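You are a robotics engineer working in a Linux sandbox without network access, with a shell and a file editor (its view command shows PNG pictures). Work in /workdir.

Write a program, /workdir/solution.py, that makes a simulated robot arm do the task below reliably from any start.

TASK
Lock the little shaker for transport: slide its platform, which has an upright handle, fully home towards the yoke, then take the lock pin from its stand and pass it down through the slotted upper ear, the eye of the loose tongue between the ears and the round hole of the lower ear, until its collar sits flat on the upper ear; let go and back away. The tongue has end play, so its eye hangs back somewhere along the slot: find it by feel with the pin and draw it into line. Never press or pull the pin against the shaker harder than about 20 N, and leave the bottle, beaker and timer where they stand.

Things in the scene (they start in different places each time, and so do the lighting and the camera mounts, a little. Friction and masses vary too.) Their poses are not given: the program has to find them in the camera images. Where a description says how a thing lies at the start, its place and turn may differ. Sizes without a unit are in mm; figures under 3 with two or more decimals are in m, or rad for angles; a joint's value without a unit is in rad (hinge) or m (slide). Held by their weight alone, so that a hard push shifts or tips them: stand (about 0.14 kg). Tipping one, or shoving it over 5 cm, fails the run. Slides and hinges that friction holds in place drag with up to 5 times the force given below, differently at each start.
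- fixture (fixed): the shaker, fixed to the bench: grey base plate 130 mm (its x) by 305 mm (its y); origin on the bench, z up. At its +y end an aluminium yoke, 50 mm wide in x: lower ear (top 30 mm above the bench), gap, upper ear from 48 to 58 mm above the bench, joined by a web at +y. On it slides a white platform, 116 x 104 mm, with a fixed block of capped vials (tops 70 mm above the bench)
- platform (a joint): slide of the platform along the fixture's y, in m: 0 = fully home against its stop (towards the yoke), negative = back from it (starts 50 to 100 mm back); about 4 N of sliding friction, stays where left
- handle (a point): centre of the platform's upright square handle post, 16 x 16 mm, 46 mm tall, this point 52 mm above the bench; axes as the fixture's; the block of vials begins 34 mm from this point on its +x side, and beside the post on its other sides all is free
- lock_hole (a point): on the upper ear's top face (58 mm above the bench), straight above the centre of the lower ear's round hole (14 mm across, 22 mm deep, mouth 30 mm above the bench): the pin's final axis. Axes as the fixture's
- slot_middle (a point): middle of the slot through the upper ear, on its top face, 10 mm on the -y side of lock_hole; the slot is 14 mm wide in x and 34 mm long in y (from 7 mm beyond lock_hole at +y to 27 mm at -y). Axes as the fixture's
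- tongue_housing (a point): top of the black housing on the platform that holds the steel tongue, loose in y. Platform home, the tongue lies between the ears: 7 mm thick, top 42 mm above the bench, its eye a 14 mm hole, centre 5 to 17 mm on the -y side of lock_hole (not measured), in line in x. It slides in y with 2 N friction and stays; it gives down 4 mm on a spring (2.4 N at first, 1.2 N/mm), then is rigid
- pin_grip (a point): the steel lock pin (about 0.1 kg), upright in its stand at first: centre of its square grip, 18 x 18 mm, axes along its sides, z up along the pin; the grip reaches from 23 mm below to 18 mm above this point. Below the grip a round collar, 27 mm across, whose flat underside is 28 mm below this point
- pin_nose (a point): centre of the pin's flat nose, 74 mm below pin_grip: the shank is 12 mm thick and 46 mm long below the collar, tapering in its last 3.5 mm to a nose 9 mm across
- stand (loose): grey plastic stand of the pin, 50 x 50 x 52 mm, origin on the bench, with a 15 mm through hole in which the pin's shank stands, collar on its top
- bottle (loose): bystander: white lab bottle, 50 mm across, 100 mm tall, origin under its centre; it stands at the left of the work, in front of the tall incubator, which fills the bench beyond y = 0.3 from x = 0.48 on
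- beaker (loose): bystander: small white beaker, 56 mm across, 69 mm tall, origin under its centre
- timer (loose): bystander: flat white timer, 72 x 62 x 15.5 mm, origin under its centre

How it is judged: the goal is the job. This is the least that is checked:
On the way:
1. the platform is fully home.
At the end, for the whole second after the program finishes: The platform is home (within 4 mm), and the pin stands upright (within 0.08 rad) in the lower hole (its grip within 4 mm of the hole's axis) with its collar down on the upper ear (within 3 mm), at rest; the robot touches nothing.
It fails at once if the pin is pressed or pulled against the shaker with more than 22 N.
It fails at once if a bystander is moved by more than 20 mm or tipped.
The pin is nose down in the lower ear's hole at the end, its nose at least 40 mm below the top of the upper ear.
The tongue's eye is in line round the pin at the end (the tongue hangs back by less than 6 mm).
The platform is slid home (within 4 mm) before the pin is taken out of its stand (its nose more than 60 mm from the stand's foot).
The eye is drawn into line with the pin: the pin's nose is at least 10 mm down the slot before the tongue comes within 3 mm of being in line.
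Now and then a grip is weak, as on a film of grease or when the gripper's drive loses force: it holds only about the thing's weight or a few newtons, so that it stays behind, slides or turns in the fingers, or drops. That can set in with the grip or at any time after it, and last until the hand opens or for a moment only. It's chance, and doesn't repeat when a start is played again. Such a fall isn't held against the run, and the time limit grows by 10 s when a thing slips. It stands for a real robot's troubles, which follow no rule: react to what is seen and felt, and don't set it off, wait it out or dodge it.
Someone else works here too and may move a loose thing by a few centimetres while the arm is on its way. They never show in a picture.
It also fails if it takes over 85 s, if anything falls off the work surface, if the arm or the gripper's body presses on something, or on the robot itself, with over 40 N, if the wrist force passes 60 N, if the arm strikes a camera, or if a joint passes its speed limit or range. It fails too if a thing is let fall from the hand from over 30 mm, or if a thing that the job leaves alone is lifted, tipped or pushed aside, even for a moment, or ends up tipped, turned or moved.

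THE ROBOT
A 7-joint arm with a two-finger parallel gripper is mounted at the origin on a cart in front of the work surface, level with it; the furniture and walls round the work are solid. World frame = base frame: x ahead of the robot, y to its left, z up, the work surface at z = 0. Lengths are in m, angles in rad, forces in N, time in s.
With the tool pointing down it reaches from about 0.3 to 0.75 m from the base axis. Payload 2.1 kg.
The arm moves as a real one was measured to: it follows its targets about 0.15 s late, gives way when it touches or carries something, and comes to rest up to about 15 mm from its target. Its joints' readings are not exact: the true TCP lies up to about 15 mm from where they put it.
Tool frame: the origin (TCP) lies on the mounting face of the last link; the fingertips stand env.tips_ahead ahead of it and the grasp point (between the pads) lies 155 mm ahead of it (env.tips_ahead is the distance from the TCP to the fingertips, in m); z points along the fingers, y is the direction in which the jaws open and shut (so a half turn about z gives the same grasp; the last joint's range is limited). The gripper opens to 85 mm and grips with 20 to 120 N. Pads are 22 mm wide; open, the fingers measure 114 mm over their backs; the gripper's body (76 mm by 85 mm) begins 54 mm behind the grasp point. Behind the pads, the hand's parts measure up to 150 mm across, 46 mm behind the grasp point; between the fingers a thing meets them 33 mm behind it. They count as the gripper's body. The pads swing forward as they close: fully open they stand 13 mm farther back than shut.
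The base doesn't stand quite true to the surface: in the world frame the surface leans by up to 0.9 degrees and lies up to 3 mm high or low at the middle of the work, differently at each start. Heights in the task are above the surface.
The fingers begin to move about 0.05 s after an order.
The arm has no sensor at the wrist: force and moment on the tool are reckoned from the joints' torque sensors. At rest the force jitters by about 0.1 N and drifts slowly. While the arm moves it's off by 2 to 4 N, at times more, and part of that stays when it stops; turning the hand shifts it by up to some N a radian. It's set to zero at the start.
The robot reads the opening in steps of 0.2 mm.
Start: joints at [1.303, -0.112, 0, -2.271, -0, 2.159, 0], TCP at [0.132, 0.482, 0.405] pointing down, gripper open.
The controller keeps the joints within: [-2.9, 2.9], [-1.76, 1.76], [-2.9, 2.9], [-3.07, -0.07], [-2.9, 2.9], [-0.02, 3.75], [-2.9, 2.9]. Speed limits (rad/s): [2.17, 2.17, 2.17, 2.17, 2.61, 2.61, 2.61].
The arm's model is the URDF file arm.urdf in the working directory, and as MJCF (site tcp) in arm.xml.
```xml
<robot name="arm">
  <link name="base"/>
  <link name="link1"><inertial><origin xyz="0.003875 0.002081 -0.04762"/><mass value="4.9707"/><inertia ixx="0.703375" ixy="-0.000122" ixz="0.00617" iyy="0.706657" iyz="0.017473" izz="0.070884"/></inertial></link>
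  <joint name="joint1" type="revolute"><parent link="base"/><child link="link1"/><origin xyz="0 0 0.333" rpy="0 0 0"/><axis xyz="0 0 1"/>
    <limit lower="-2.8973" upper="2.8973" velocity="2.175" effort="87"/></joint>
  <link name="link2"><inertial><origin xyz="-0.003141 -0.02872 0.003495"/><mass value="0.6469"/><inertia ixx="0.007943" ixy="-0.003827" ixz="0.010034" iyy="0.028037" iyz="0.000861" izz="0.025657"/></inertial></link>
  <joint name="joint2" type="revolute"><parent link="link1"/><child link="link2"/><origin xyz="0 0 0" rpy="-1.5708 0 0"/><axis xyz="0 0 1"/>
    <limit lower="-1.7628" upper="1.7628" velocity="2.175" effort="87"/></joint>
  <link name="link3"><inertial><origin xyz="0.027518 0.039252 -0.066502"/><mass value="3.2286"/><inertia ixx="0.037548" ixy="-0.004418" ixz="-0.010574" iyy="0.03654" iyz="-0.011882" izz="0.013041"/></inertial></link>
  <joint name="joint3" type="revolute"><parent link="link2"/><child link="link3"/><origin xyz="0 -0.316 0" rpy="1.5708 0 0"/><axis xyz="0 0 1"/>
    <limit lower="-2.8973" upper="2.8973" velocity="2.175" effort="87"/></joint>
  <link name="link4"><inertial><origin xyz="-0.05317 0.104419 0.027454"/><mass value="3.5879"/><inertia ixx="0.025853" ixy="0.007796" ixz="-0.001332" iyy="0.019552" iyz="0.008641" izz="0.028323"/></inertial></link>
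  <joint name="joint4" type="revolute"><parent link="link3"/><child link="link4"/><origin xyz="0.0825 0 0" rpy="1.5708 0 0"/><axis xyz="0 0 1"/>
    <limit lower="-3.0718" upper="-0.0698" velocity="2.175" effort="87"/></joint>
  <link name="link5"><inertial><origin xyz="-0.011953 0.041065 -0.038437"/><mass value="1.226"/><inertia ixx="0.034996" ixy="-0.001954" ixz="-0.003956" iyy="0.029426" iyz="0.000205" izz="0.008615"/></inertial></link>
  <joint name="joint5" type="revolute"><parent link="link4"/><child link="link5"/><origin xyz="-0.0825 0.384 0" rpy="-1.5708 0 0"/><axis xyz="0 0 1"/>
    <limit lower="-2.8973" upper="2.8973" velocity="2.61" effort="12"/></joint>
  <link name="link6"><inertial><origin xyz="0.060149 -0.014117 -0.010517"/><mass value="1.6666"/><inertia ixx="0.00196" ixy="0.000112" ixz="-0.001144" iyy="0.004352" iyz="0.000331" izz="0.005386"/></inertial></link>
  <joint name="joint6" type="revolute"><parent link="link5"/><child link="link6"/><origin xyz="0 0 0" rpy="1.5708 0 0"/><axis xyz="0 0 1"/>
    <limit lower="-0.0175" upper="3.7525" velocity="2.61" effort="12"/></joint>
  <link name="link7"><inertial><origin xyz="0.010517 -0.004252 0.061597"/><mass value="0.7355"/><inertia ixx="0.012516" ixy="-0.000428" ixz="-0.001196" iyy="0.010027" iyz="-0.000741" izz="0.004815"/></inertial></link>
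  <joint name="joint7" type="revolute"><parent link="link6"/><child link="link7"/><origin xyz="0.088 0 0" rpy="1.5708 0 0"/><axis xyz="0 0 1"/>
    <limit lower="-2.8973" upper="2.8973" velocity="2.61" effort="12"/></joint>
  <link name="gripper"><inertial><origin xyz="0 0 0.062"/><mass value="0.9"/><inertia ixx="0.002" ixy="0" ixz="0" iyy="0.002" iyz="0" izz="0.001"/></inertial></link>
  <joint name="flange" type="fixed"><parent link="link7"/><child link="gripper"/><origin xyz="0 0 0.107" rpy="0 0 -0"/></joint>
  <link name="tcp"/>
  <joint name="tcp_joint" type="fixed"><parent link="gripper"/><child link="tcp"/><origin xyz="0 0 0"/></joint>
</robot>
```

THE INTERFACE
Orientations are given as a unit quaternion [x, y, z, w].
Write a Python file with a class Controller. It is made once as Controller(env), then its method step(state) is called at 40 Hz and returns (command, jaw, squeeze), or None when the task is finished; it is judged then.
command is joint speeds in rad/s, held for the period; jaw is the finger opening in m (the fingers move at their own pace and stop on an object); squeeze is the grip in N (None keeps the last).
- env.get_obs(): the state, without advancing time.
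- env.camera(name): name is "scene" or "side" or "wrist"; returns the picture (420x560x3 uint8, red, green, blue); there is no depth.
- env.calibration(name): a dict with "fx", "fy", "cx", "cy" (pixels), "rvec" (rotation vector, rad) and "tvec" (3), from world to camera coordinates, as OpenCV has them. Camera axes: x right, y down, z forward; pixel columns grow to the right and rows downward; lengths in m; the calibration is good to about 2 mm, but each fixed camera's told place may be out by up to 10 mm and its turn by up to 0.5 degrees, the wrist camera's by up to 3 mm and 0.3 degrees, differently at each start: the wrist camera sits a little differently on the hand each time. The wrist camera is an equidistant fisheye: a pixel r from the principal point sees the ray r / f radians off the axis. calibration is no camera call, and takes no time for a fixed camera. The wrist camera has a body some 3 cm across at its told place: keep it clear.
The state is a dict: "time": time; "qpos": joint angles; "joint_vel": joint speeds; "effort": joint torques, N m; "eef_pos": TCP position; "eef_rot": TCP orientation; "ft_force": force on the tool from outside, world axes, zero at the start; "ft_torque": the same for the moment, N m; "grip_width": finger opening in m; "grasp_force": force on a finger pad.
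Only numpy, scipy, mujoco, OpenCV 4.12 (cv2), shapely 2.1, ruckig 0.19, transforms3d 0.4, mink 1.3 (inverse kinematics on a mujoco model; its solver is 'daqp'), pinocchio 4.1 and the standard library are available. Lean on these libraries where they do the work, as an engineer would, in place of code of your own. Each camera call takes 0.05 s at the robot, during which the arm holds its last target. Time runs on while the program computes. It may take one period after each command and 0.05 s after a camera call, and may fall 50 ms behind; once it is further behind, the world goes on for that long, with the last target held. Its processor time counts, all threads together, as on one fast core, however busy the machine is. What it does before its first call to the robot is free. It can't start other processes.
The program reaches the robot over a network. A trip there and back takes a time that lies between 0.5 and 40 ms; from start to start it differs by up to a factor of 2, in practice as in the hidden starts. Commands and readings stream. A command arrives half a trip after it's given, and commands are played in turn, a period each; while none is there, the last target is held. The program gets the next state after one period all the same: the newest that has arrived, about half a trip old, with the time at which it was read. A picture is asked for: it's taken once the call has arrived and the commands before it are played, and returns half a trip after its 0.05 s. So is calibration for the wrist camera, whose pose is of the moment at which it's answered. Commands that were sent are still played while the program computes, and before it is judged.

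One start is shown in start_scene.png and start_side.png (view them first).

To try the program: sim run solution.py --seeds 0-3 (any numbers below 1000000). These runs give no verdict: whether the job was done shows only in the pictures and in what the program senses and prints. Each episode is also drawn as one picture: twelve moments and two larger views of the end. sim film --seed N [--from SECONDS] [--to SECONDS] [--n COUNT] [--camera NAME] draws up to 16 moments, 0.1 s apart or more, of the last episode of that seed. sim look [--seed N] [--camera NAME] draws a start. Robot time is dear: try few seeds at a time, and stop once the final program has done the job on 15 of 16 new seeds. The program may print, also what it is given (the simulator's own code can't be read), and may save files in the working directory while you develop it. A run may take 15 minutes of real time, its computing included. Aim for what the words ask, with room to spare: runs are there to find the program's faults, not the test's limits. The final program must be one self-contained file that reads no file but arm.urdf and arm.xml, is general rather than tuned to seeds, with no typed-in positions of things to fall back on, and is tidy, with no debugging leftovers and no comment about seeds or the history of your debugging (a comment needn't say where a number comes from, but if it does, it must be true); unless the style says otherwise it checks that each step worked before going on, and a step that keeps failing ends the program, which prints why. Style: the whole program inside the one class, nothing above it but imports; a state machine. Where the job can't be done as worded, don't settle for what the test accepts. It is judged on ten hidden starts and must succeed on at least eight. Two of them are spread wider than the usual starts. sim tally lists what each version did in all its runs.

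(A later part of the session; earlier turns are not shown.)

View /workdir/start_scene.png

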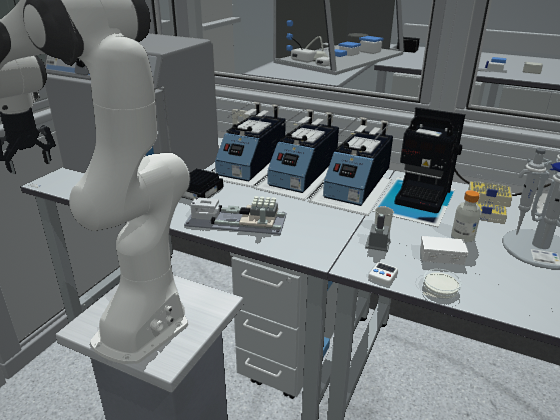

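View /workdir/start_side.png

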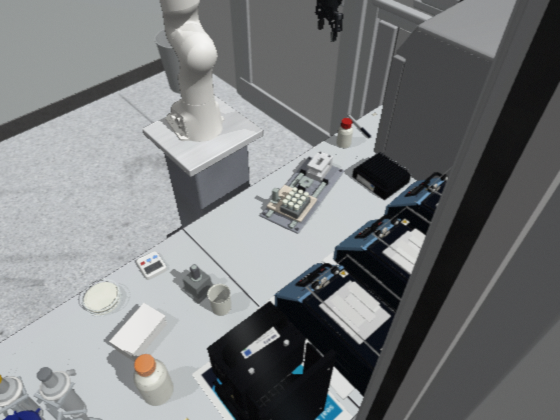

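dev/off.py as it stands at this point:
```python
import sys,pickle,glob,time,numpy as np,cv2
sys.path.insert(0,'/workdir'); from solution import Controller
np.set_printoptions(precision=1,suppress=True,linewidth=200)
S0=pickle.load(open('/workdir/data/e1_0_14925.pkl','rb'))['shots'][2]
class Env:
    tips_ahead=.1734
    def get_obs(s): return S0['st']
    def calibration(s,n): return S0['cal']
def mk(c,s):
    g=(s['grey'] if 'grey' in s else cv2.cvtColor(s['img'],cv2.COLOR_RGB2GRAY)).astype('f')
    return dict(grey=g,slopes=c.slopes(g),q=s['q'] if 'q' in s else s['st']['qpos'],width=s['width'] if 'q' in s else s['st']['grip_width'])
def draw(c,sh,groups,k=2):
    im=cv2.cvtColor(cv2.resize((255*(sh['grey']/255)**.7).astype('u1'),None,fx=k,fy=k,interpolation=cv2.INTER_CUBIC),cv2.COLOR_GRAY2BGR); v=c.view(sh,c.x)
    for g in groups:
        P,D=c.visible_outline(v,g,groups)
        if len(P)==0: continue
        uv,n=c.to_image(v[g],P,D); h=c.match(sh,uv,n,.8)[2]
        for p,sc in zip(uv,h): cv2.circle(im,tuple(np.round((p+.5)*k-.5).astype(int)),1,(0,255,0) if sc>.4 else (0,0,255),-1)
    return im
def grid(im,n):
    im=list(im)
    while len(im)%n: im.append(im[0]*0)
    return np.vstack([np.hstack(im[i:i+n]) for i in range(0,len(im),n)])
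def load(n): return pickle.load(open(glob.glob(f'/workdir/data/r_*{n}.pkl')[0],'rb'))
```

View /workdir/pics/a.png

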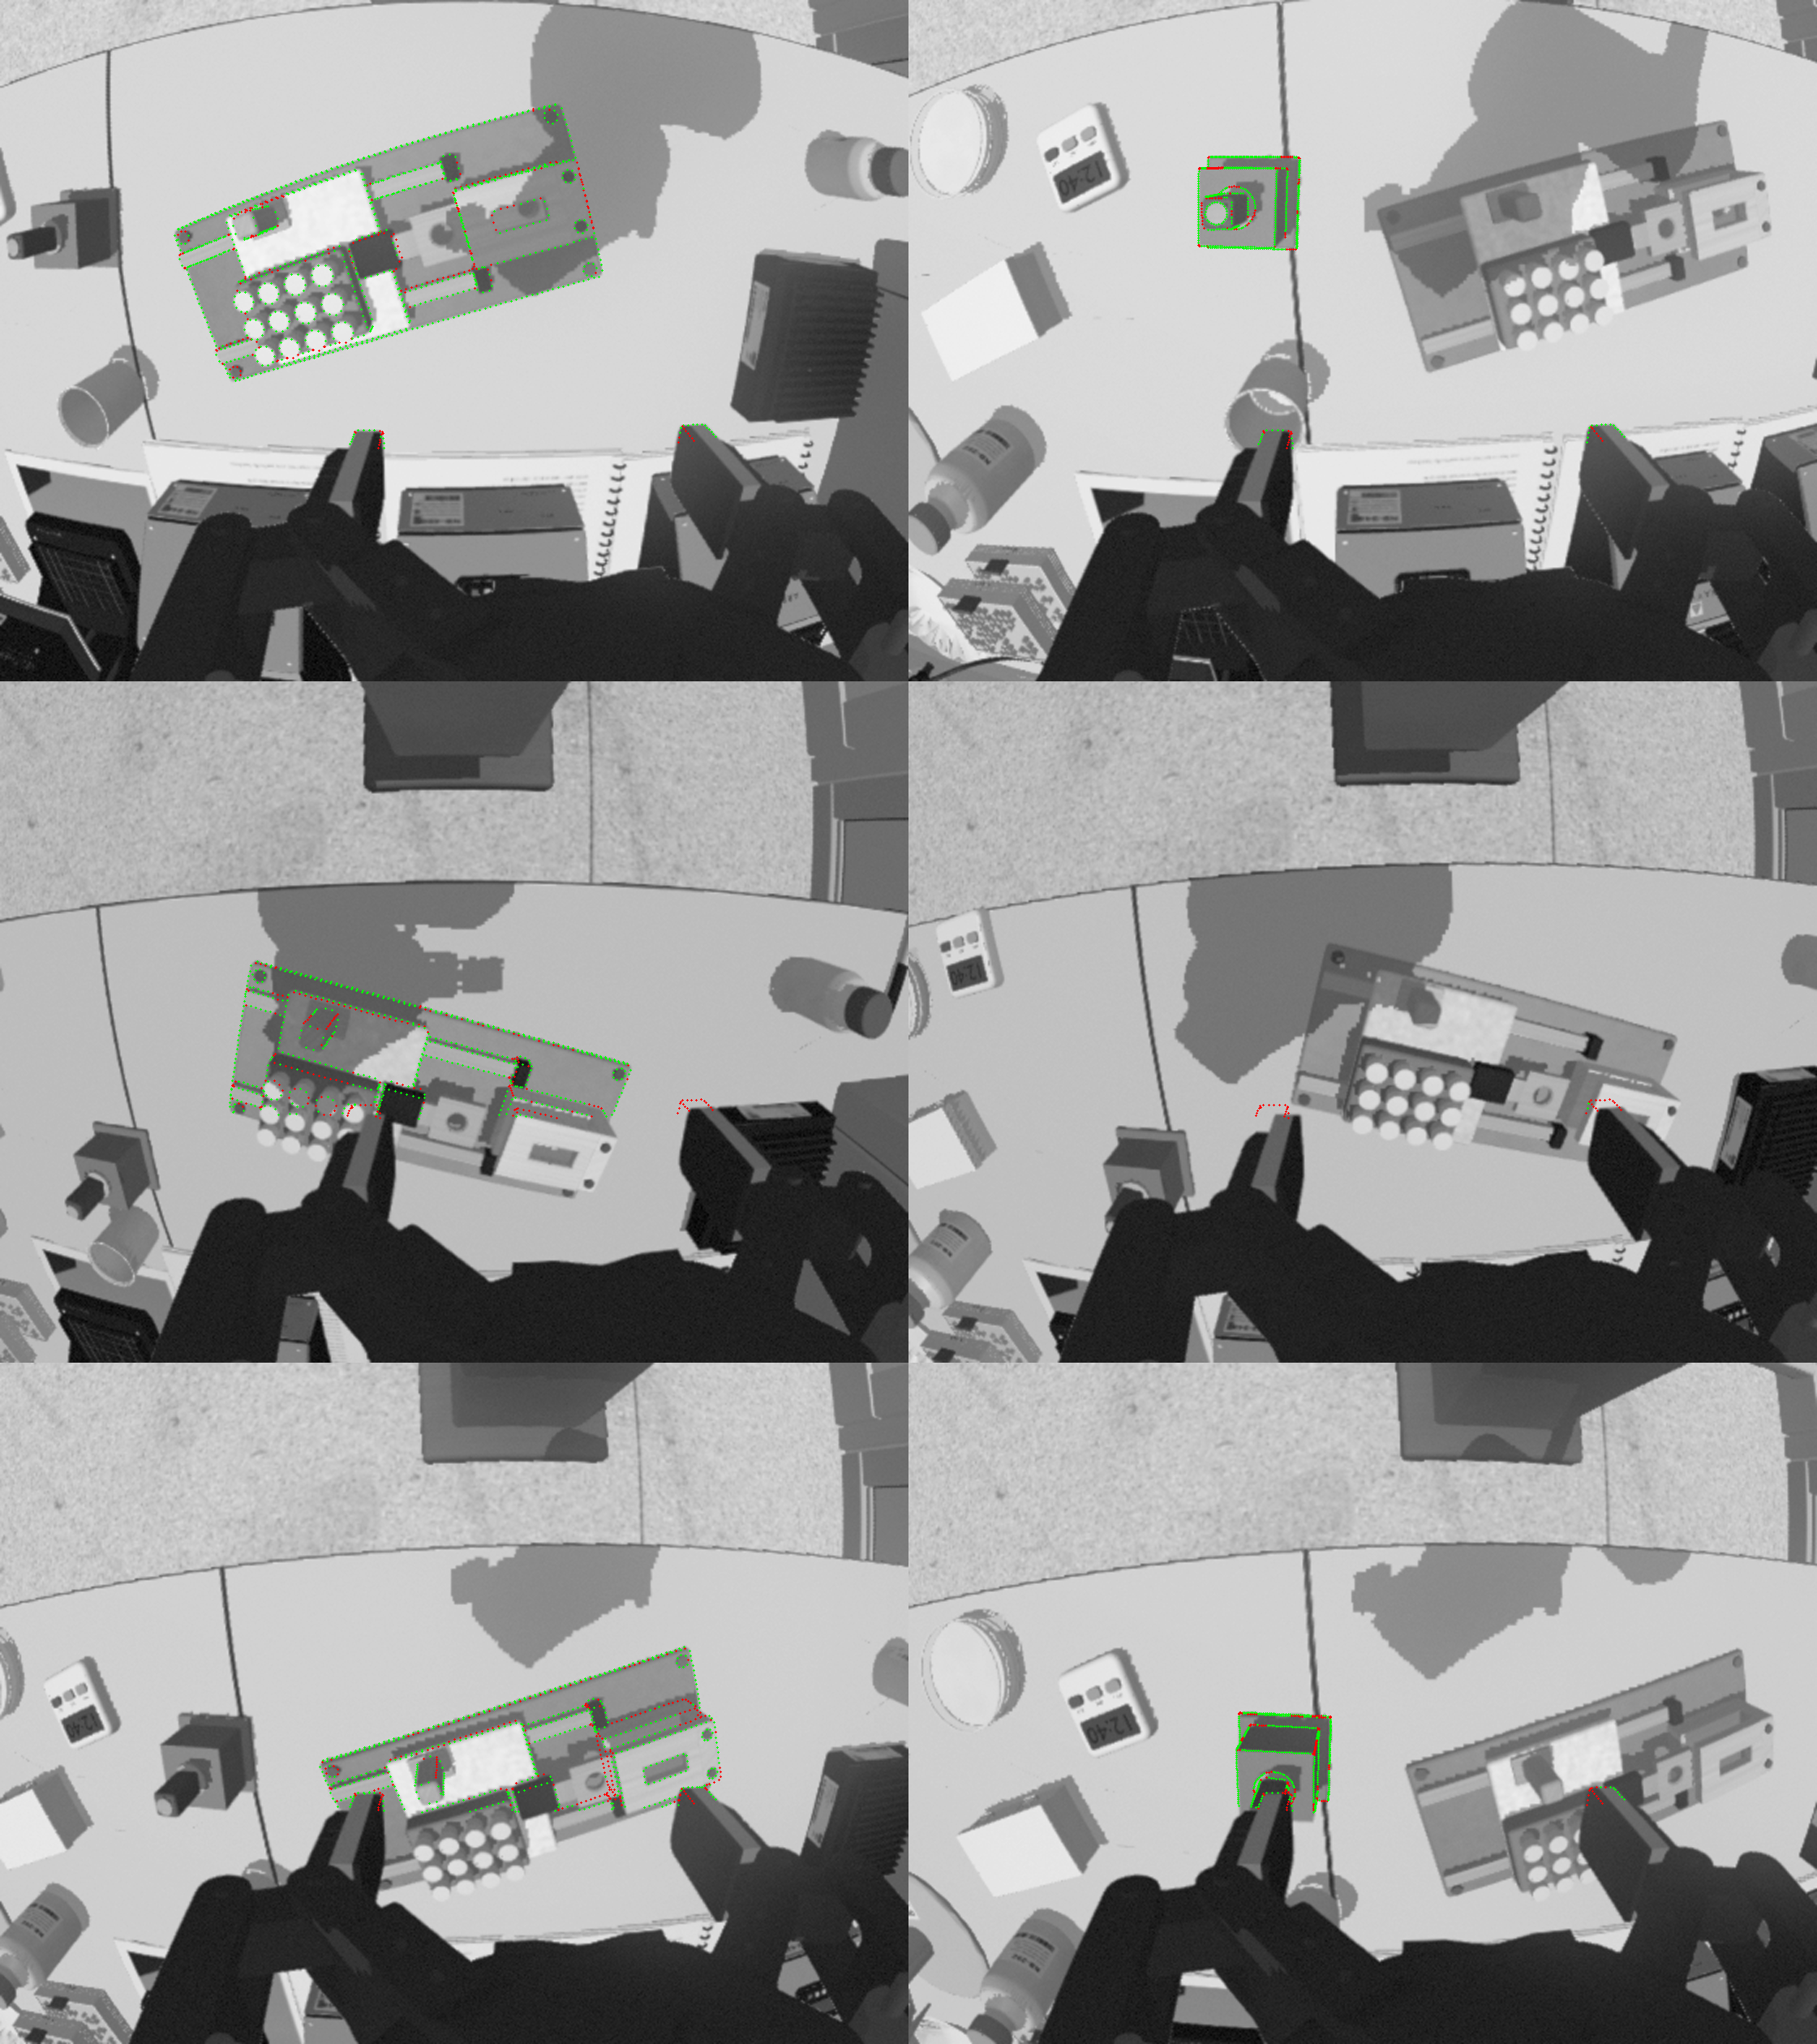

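```bash
cd /workdir; cat > dev/t4.py <<'E'
from off import *
W=[s for s in pickle.load(open(glob.glob('data/e2_*')[0],'rb'))['shots'] if s['name']=='wrist']
c=Controller(Env()); c.x[7:13]=np.array([1,-.5,.5,2.6,1.7,1.3])/1e3
ims=[]
for i in (3,12,13,14):
    sh=mk(c,W[i]); print(sh['width']); k=4
    im=cv2.resize((255*(W[i]['img'][:,:,::-1]/255)**.5).astype('u1'),None,fx=k,fy=k,interpolation=cv2.INTER_CUBIC); v=c.view(sh,c.x)
    for g in ('left','right','hand'):
        for j,p in enumerate(c.PARTS[g]):
            P,D=c.outline([('box',)+p[1:]],np.zeros(3),.001)
            for u in c.project(c.apply(v[g],P)): cv2.circle(im,tuple(np.round((u+.5)*k-.5).astype(int)),1,[(0,255,0),(0,0,255),(255,0,0)][j if g!='hand' else 2],-1)
    ims.append(im[230*k:380*k,130*k:530*k])
cv2.imwrite('pics/a.png',grid(ims,1))
E
python dev/t4.py
```

View /workdir/pics/a.png

```text
0.084943
0.049997
0.017992
0.0
```

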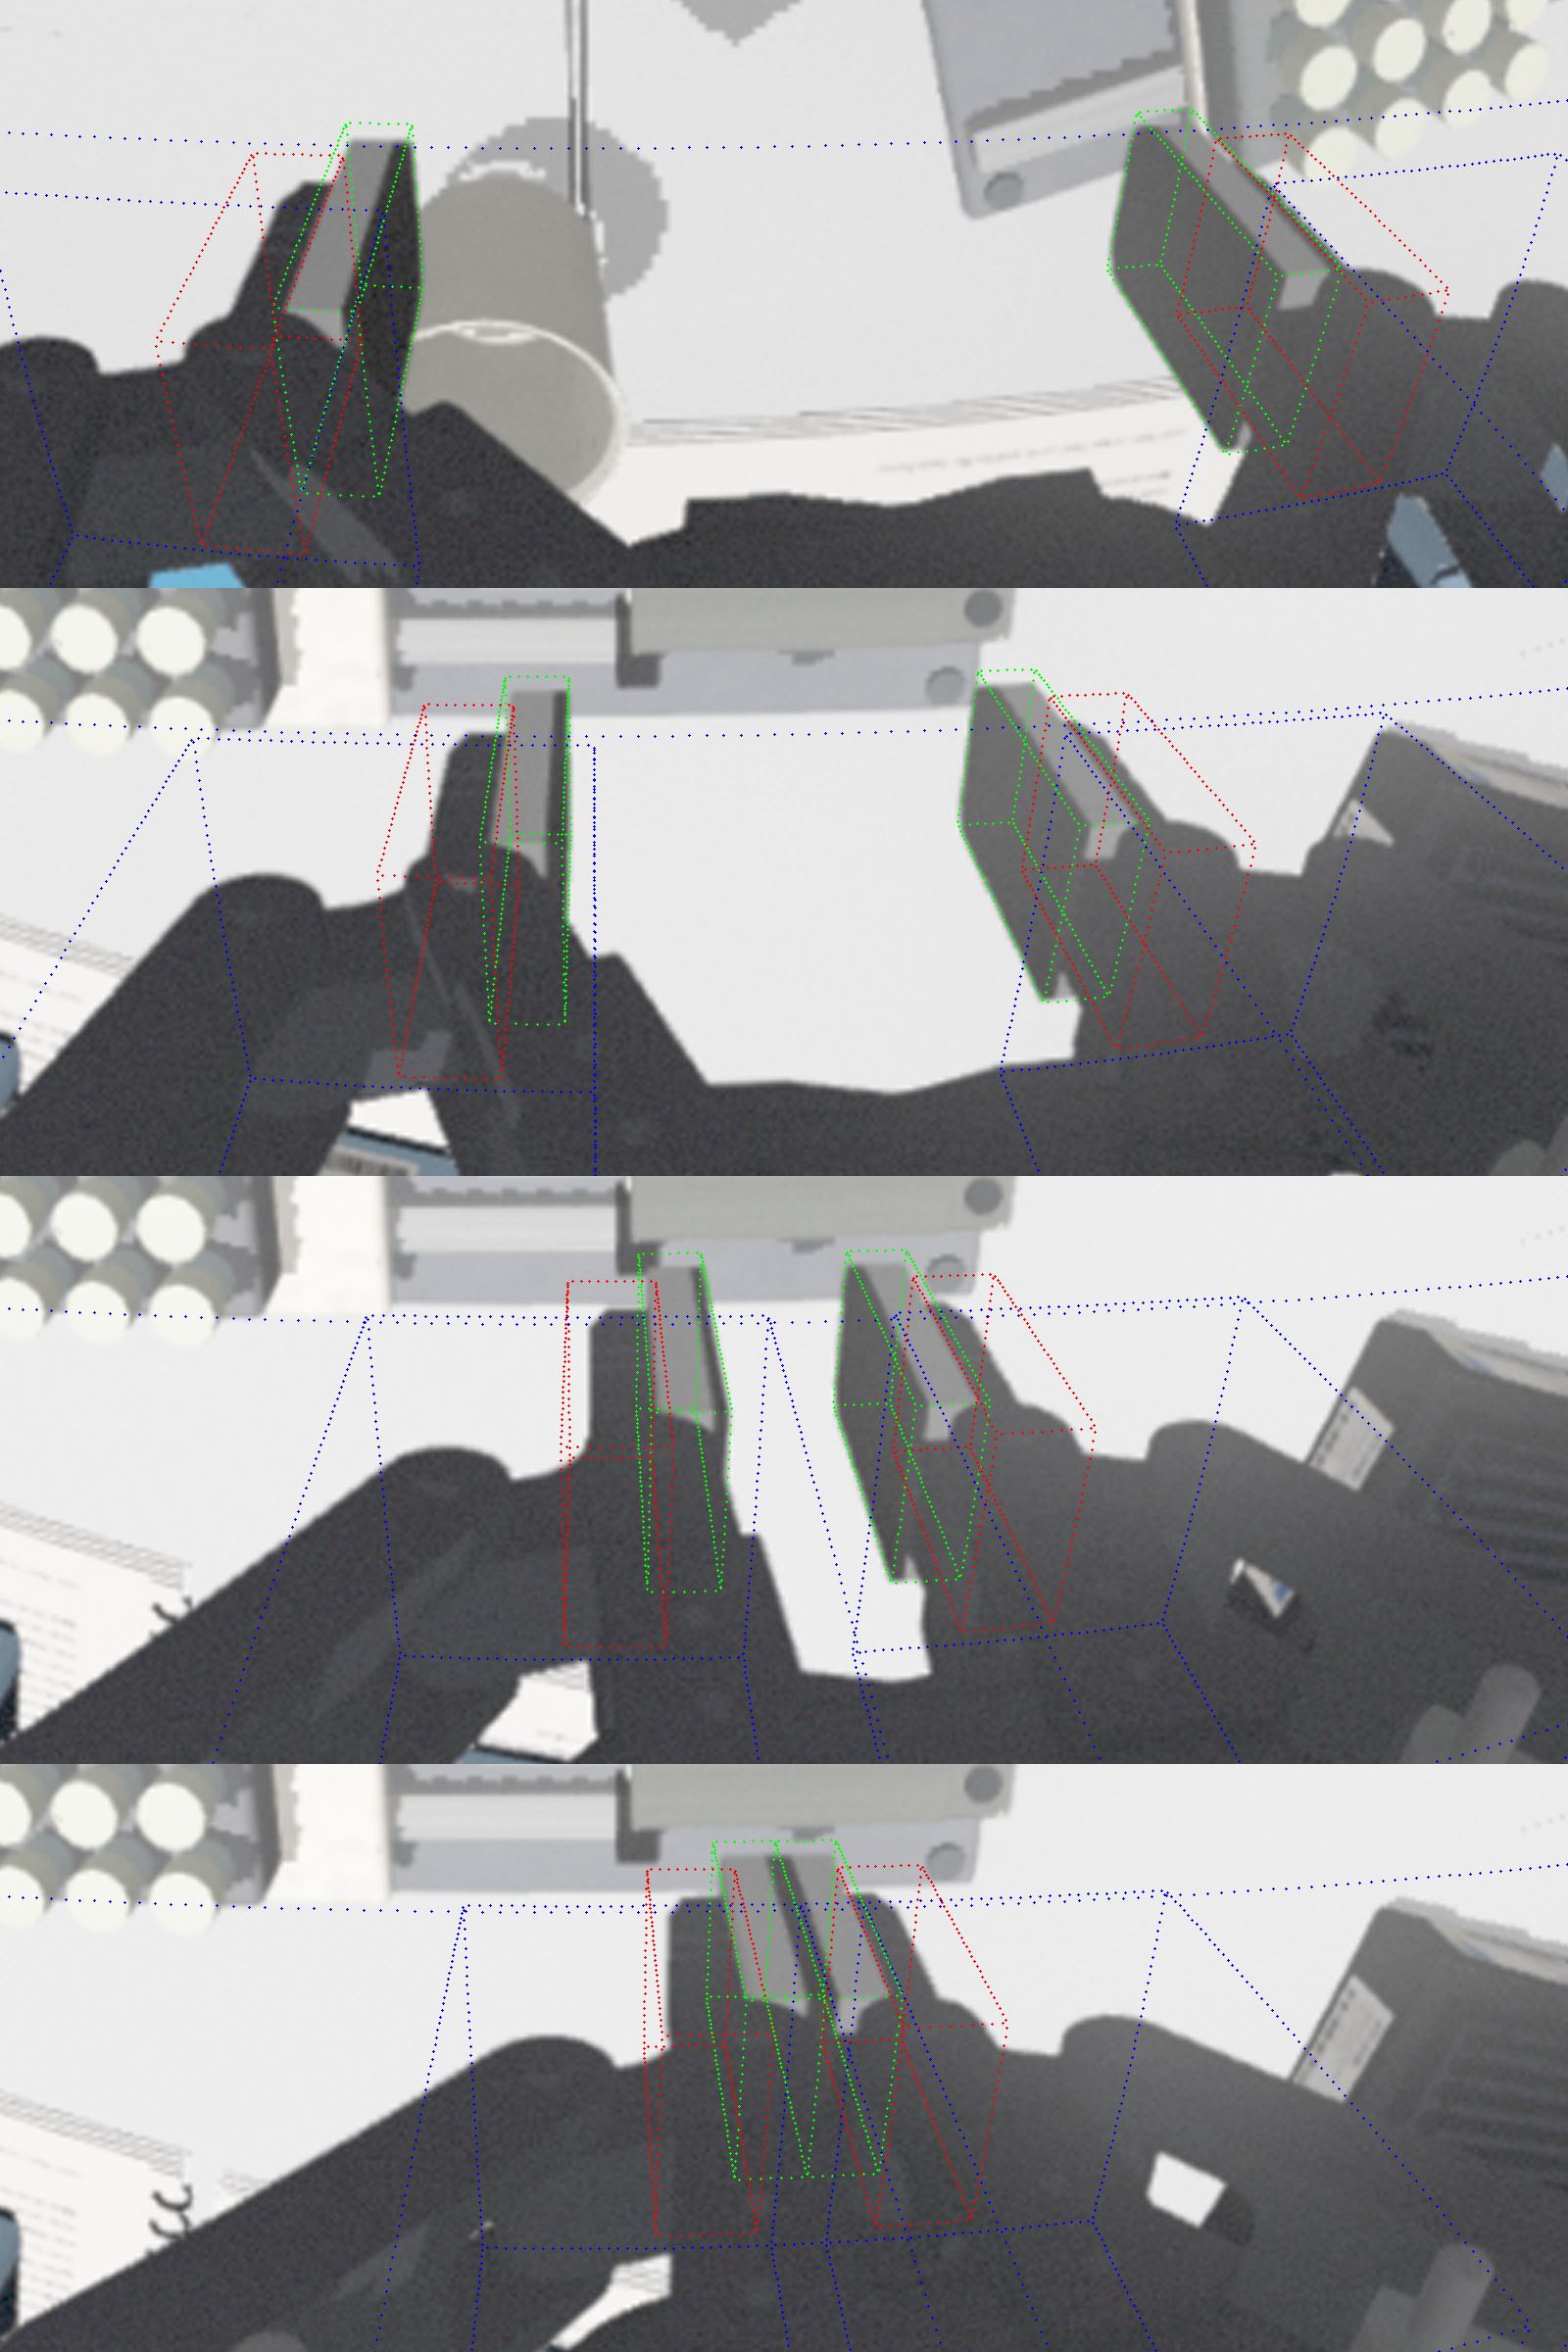

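```bash
cd /workdir; cat > dev/t5.py <<'E'
from off import *
from scipy.optimize import least_squares
W=[s for s in pickle.load(open(glob.glob('data/e2_*')[0],'rb'))['shots'] if s['name']=='wrist']
c=Controller(Env()); c.x[7:13]=np.array([1,-.5,.5,2.6,1.7,1.3])/1e3
np.set_printoptions(precision=2)
shots=[mk(c,W[i]) for i in (2,3,4,5,6,7,12,13)]
def setp(p):
    x0,x1,y0,y1,z0,z1=p
    c.PARTS['left']=[('box',0,x0,x1,y0,y1,z0,z1),('screen',0,-7.5,7.5,y1,14,-45,-7),('screen',0,-14,14,2,40,-100,-46)]
    c.PARTS['right']=[('box',0,x0,x1,-y1,-y0,z0,z1),('screen',0,-7.5,7.5,-14,-y1,-45,-7),('screen',0,-14,14,-40,-2,-100,-46)]
    c.PARTS['hand']=[('screen',0,-30,30,-75,75,0,80)]
p=np.array([-10,11,0,6.8,-37.5,-1.5])
for reach in (3,2,2,1.5,1,1,1,.8):
    setp(p); H=np.eye(6)*.5; b=np.zeros(6); sc=[]
    for sh in shots:
        v=c.view(sh,c.x)
        for g in ('left','right'):
            P,D=c.visible_outline(v,g,()); uv,n=c.to_image(v[g],P,D); e,w,h=c.match(sh,uv,n,reach); sc.append(h.mean())
            G=np.stack([((c.project(c.apply(v[g],P+1e-5*k))-uv)*n).sum(1)/1e-2 for k in np.eye(3)],1)
            if g=='right': P=P*(1,-1,1); G[:,1]*=-1
            B=p.reshape(3,2); u=((P*1e3-B[:,0])/(B[:,1]-B[:,0])).clip(0,1); J=np.stack([G*(1-u),G*u],2).reshape(-1,6); H+=J.T@(J*w[:,None]); b+=J.T@(w*e)
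    p=p+np.linalg.solve(H,b); print(p,np.mean(sc))
setp(p)
cv2.imwrite('pics/a.png',grid([draw(c,sh,('left','right'),4)[230*4:380*4,130*4:530*4] for sh in shots[1::3]],1))
E
python dev/t5.py
```

View /workdir/pics/a.png

```text
[-10.74  11.5    0.22   6.64 -37.59  -1.13] 0.6348771656880814
[-11.05  11.75   0.35   6.46 -37.57  -0.89] 0.5824088918615858
[-11.16  11.95   0.46   6.39 -37.54  -0.35] 0.5896042360930795
[-11.35  12.09   0.55   6.24 -37.62   1.05] 0.5322500443680009
[-11.48  12.16   0.59   6.12 -37.84   1.83] 0.46791596043567985
[-11.5   12.29   0.67   6.09 -37.95   2.13] 0.4785168933998859
[-11.46  12.43   0.76   6.11 -37.96   2.37] 0.4842860660551804
[-11.41  12.5    0.81   6.13 -37.98   2.53] 0.43280772364532183
```

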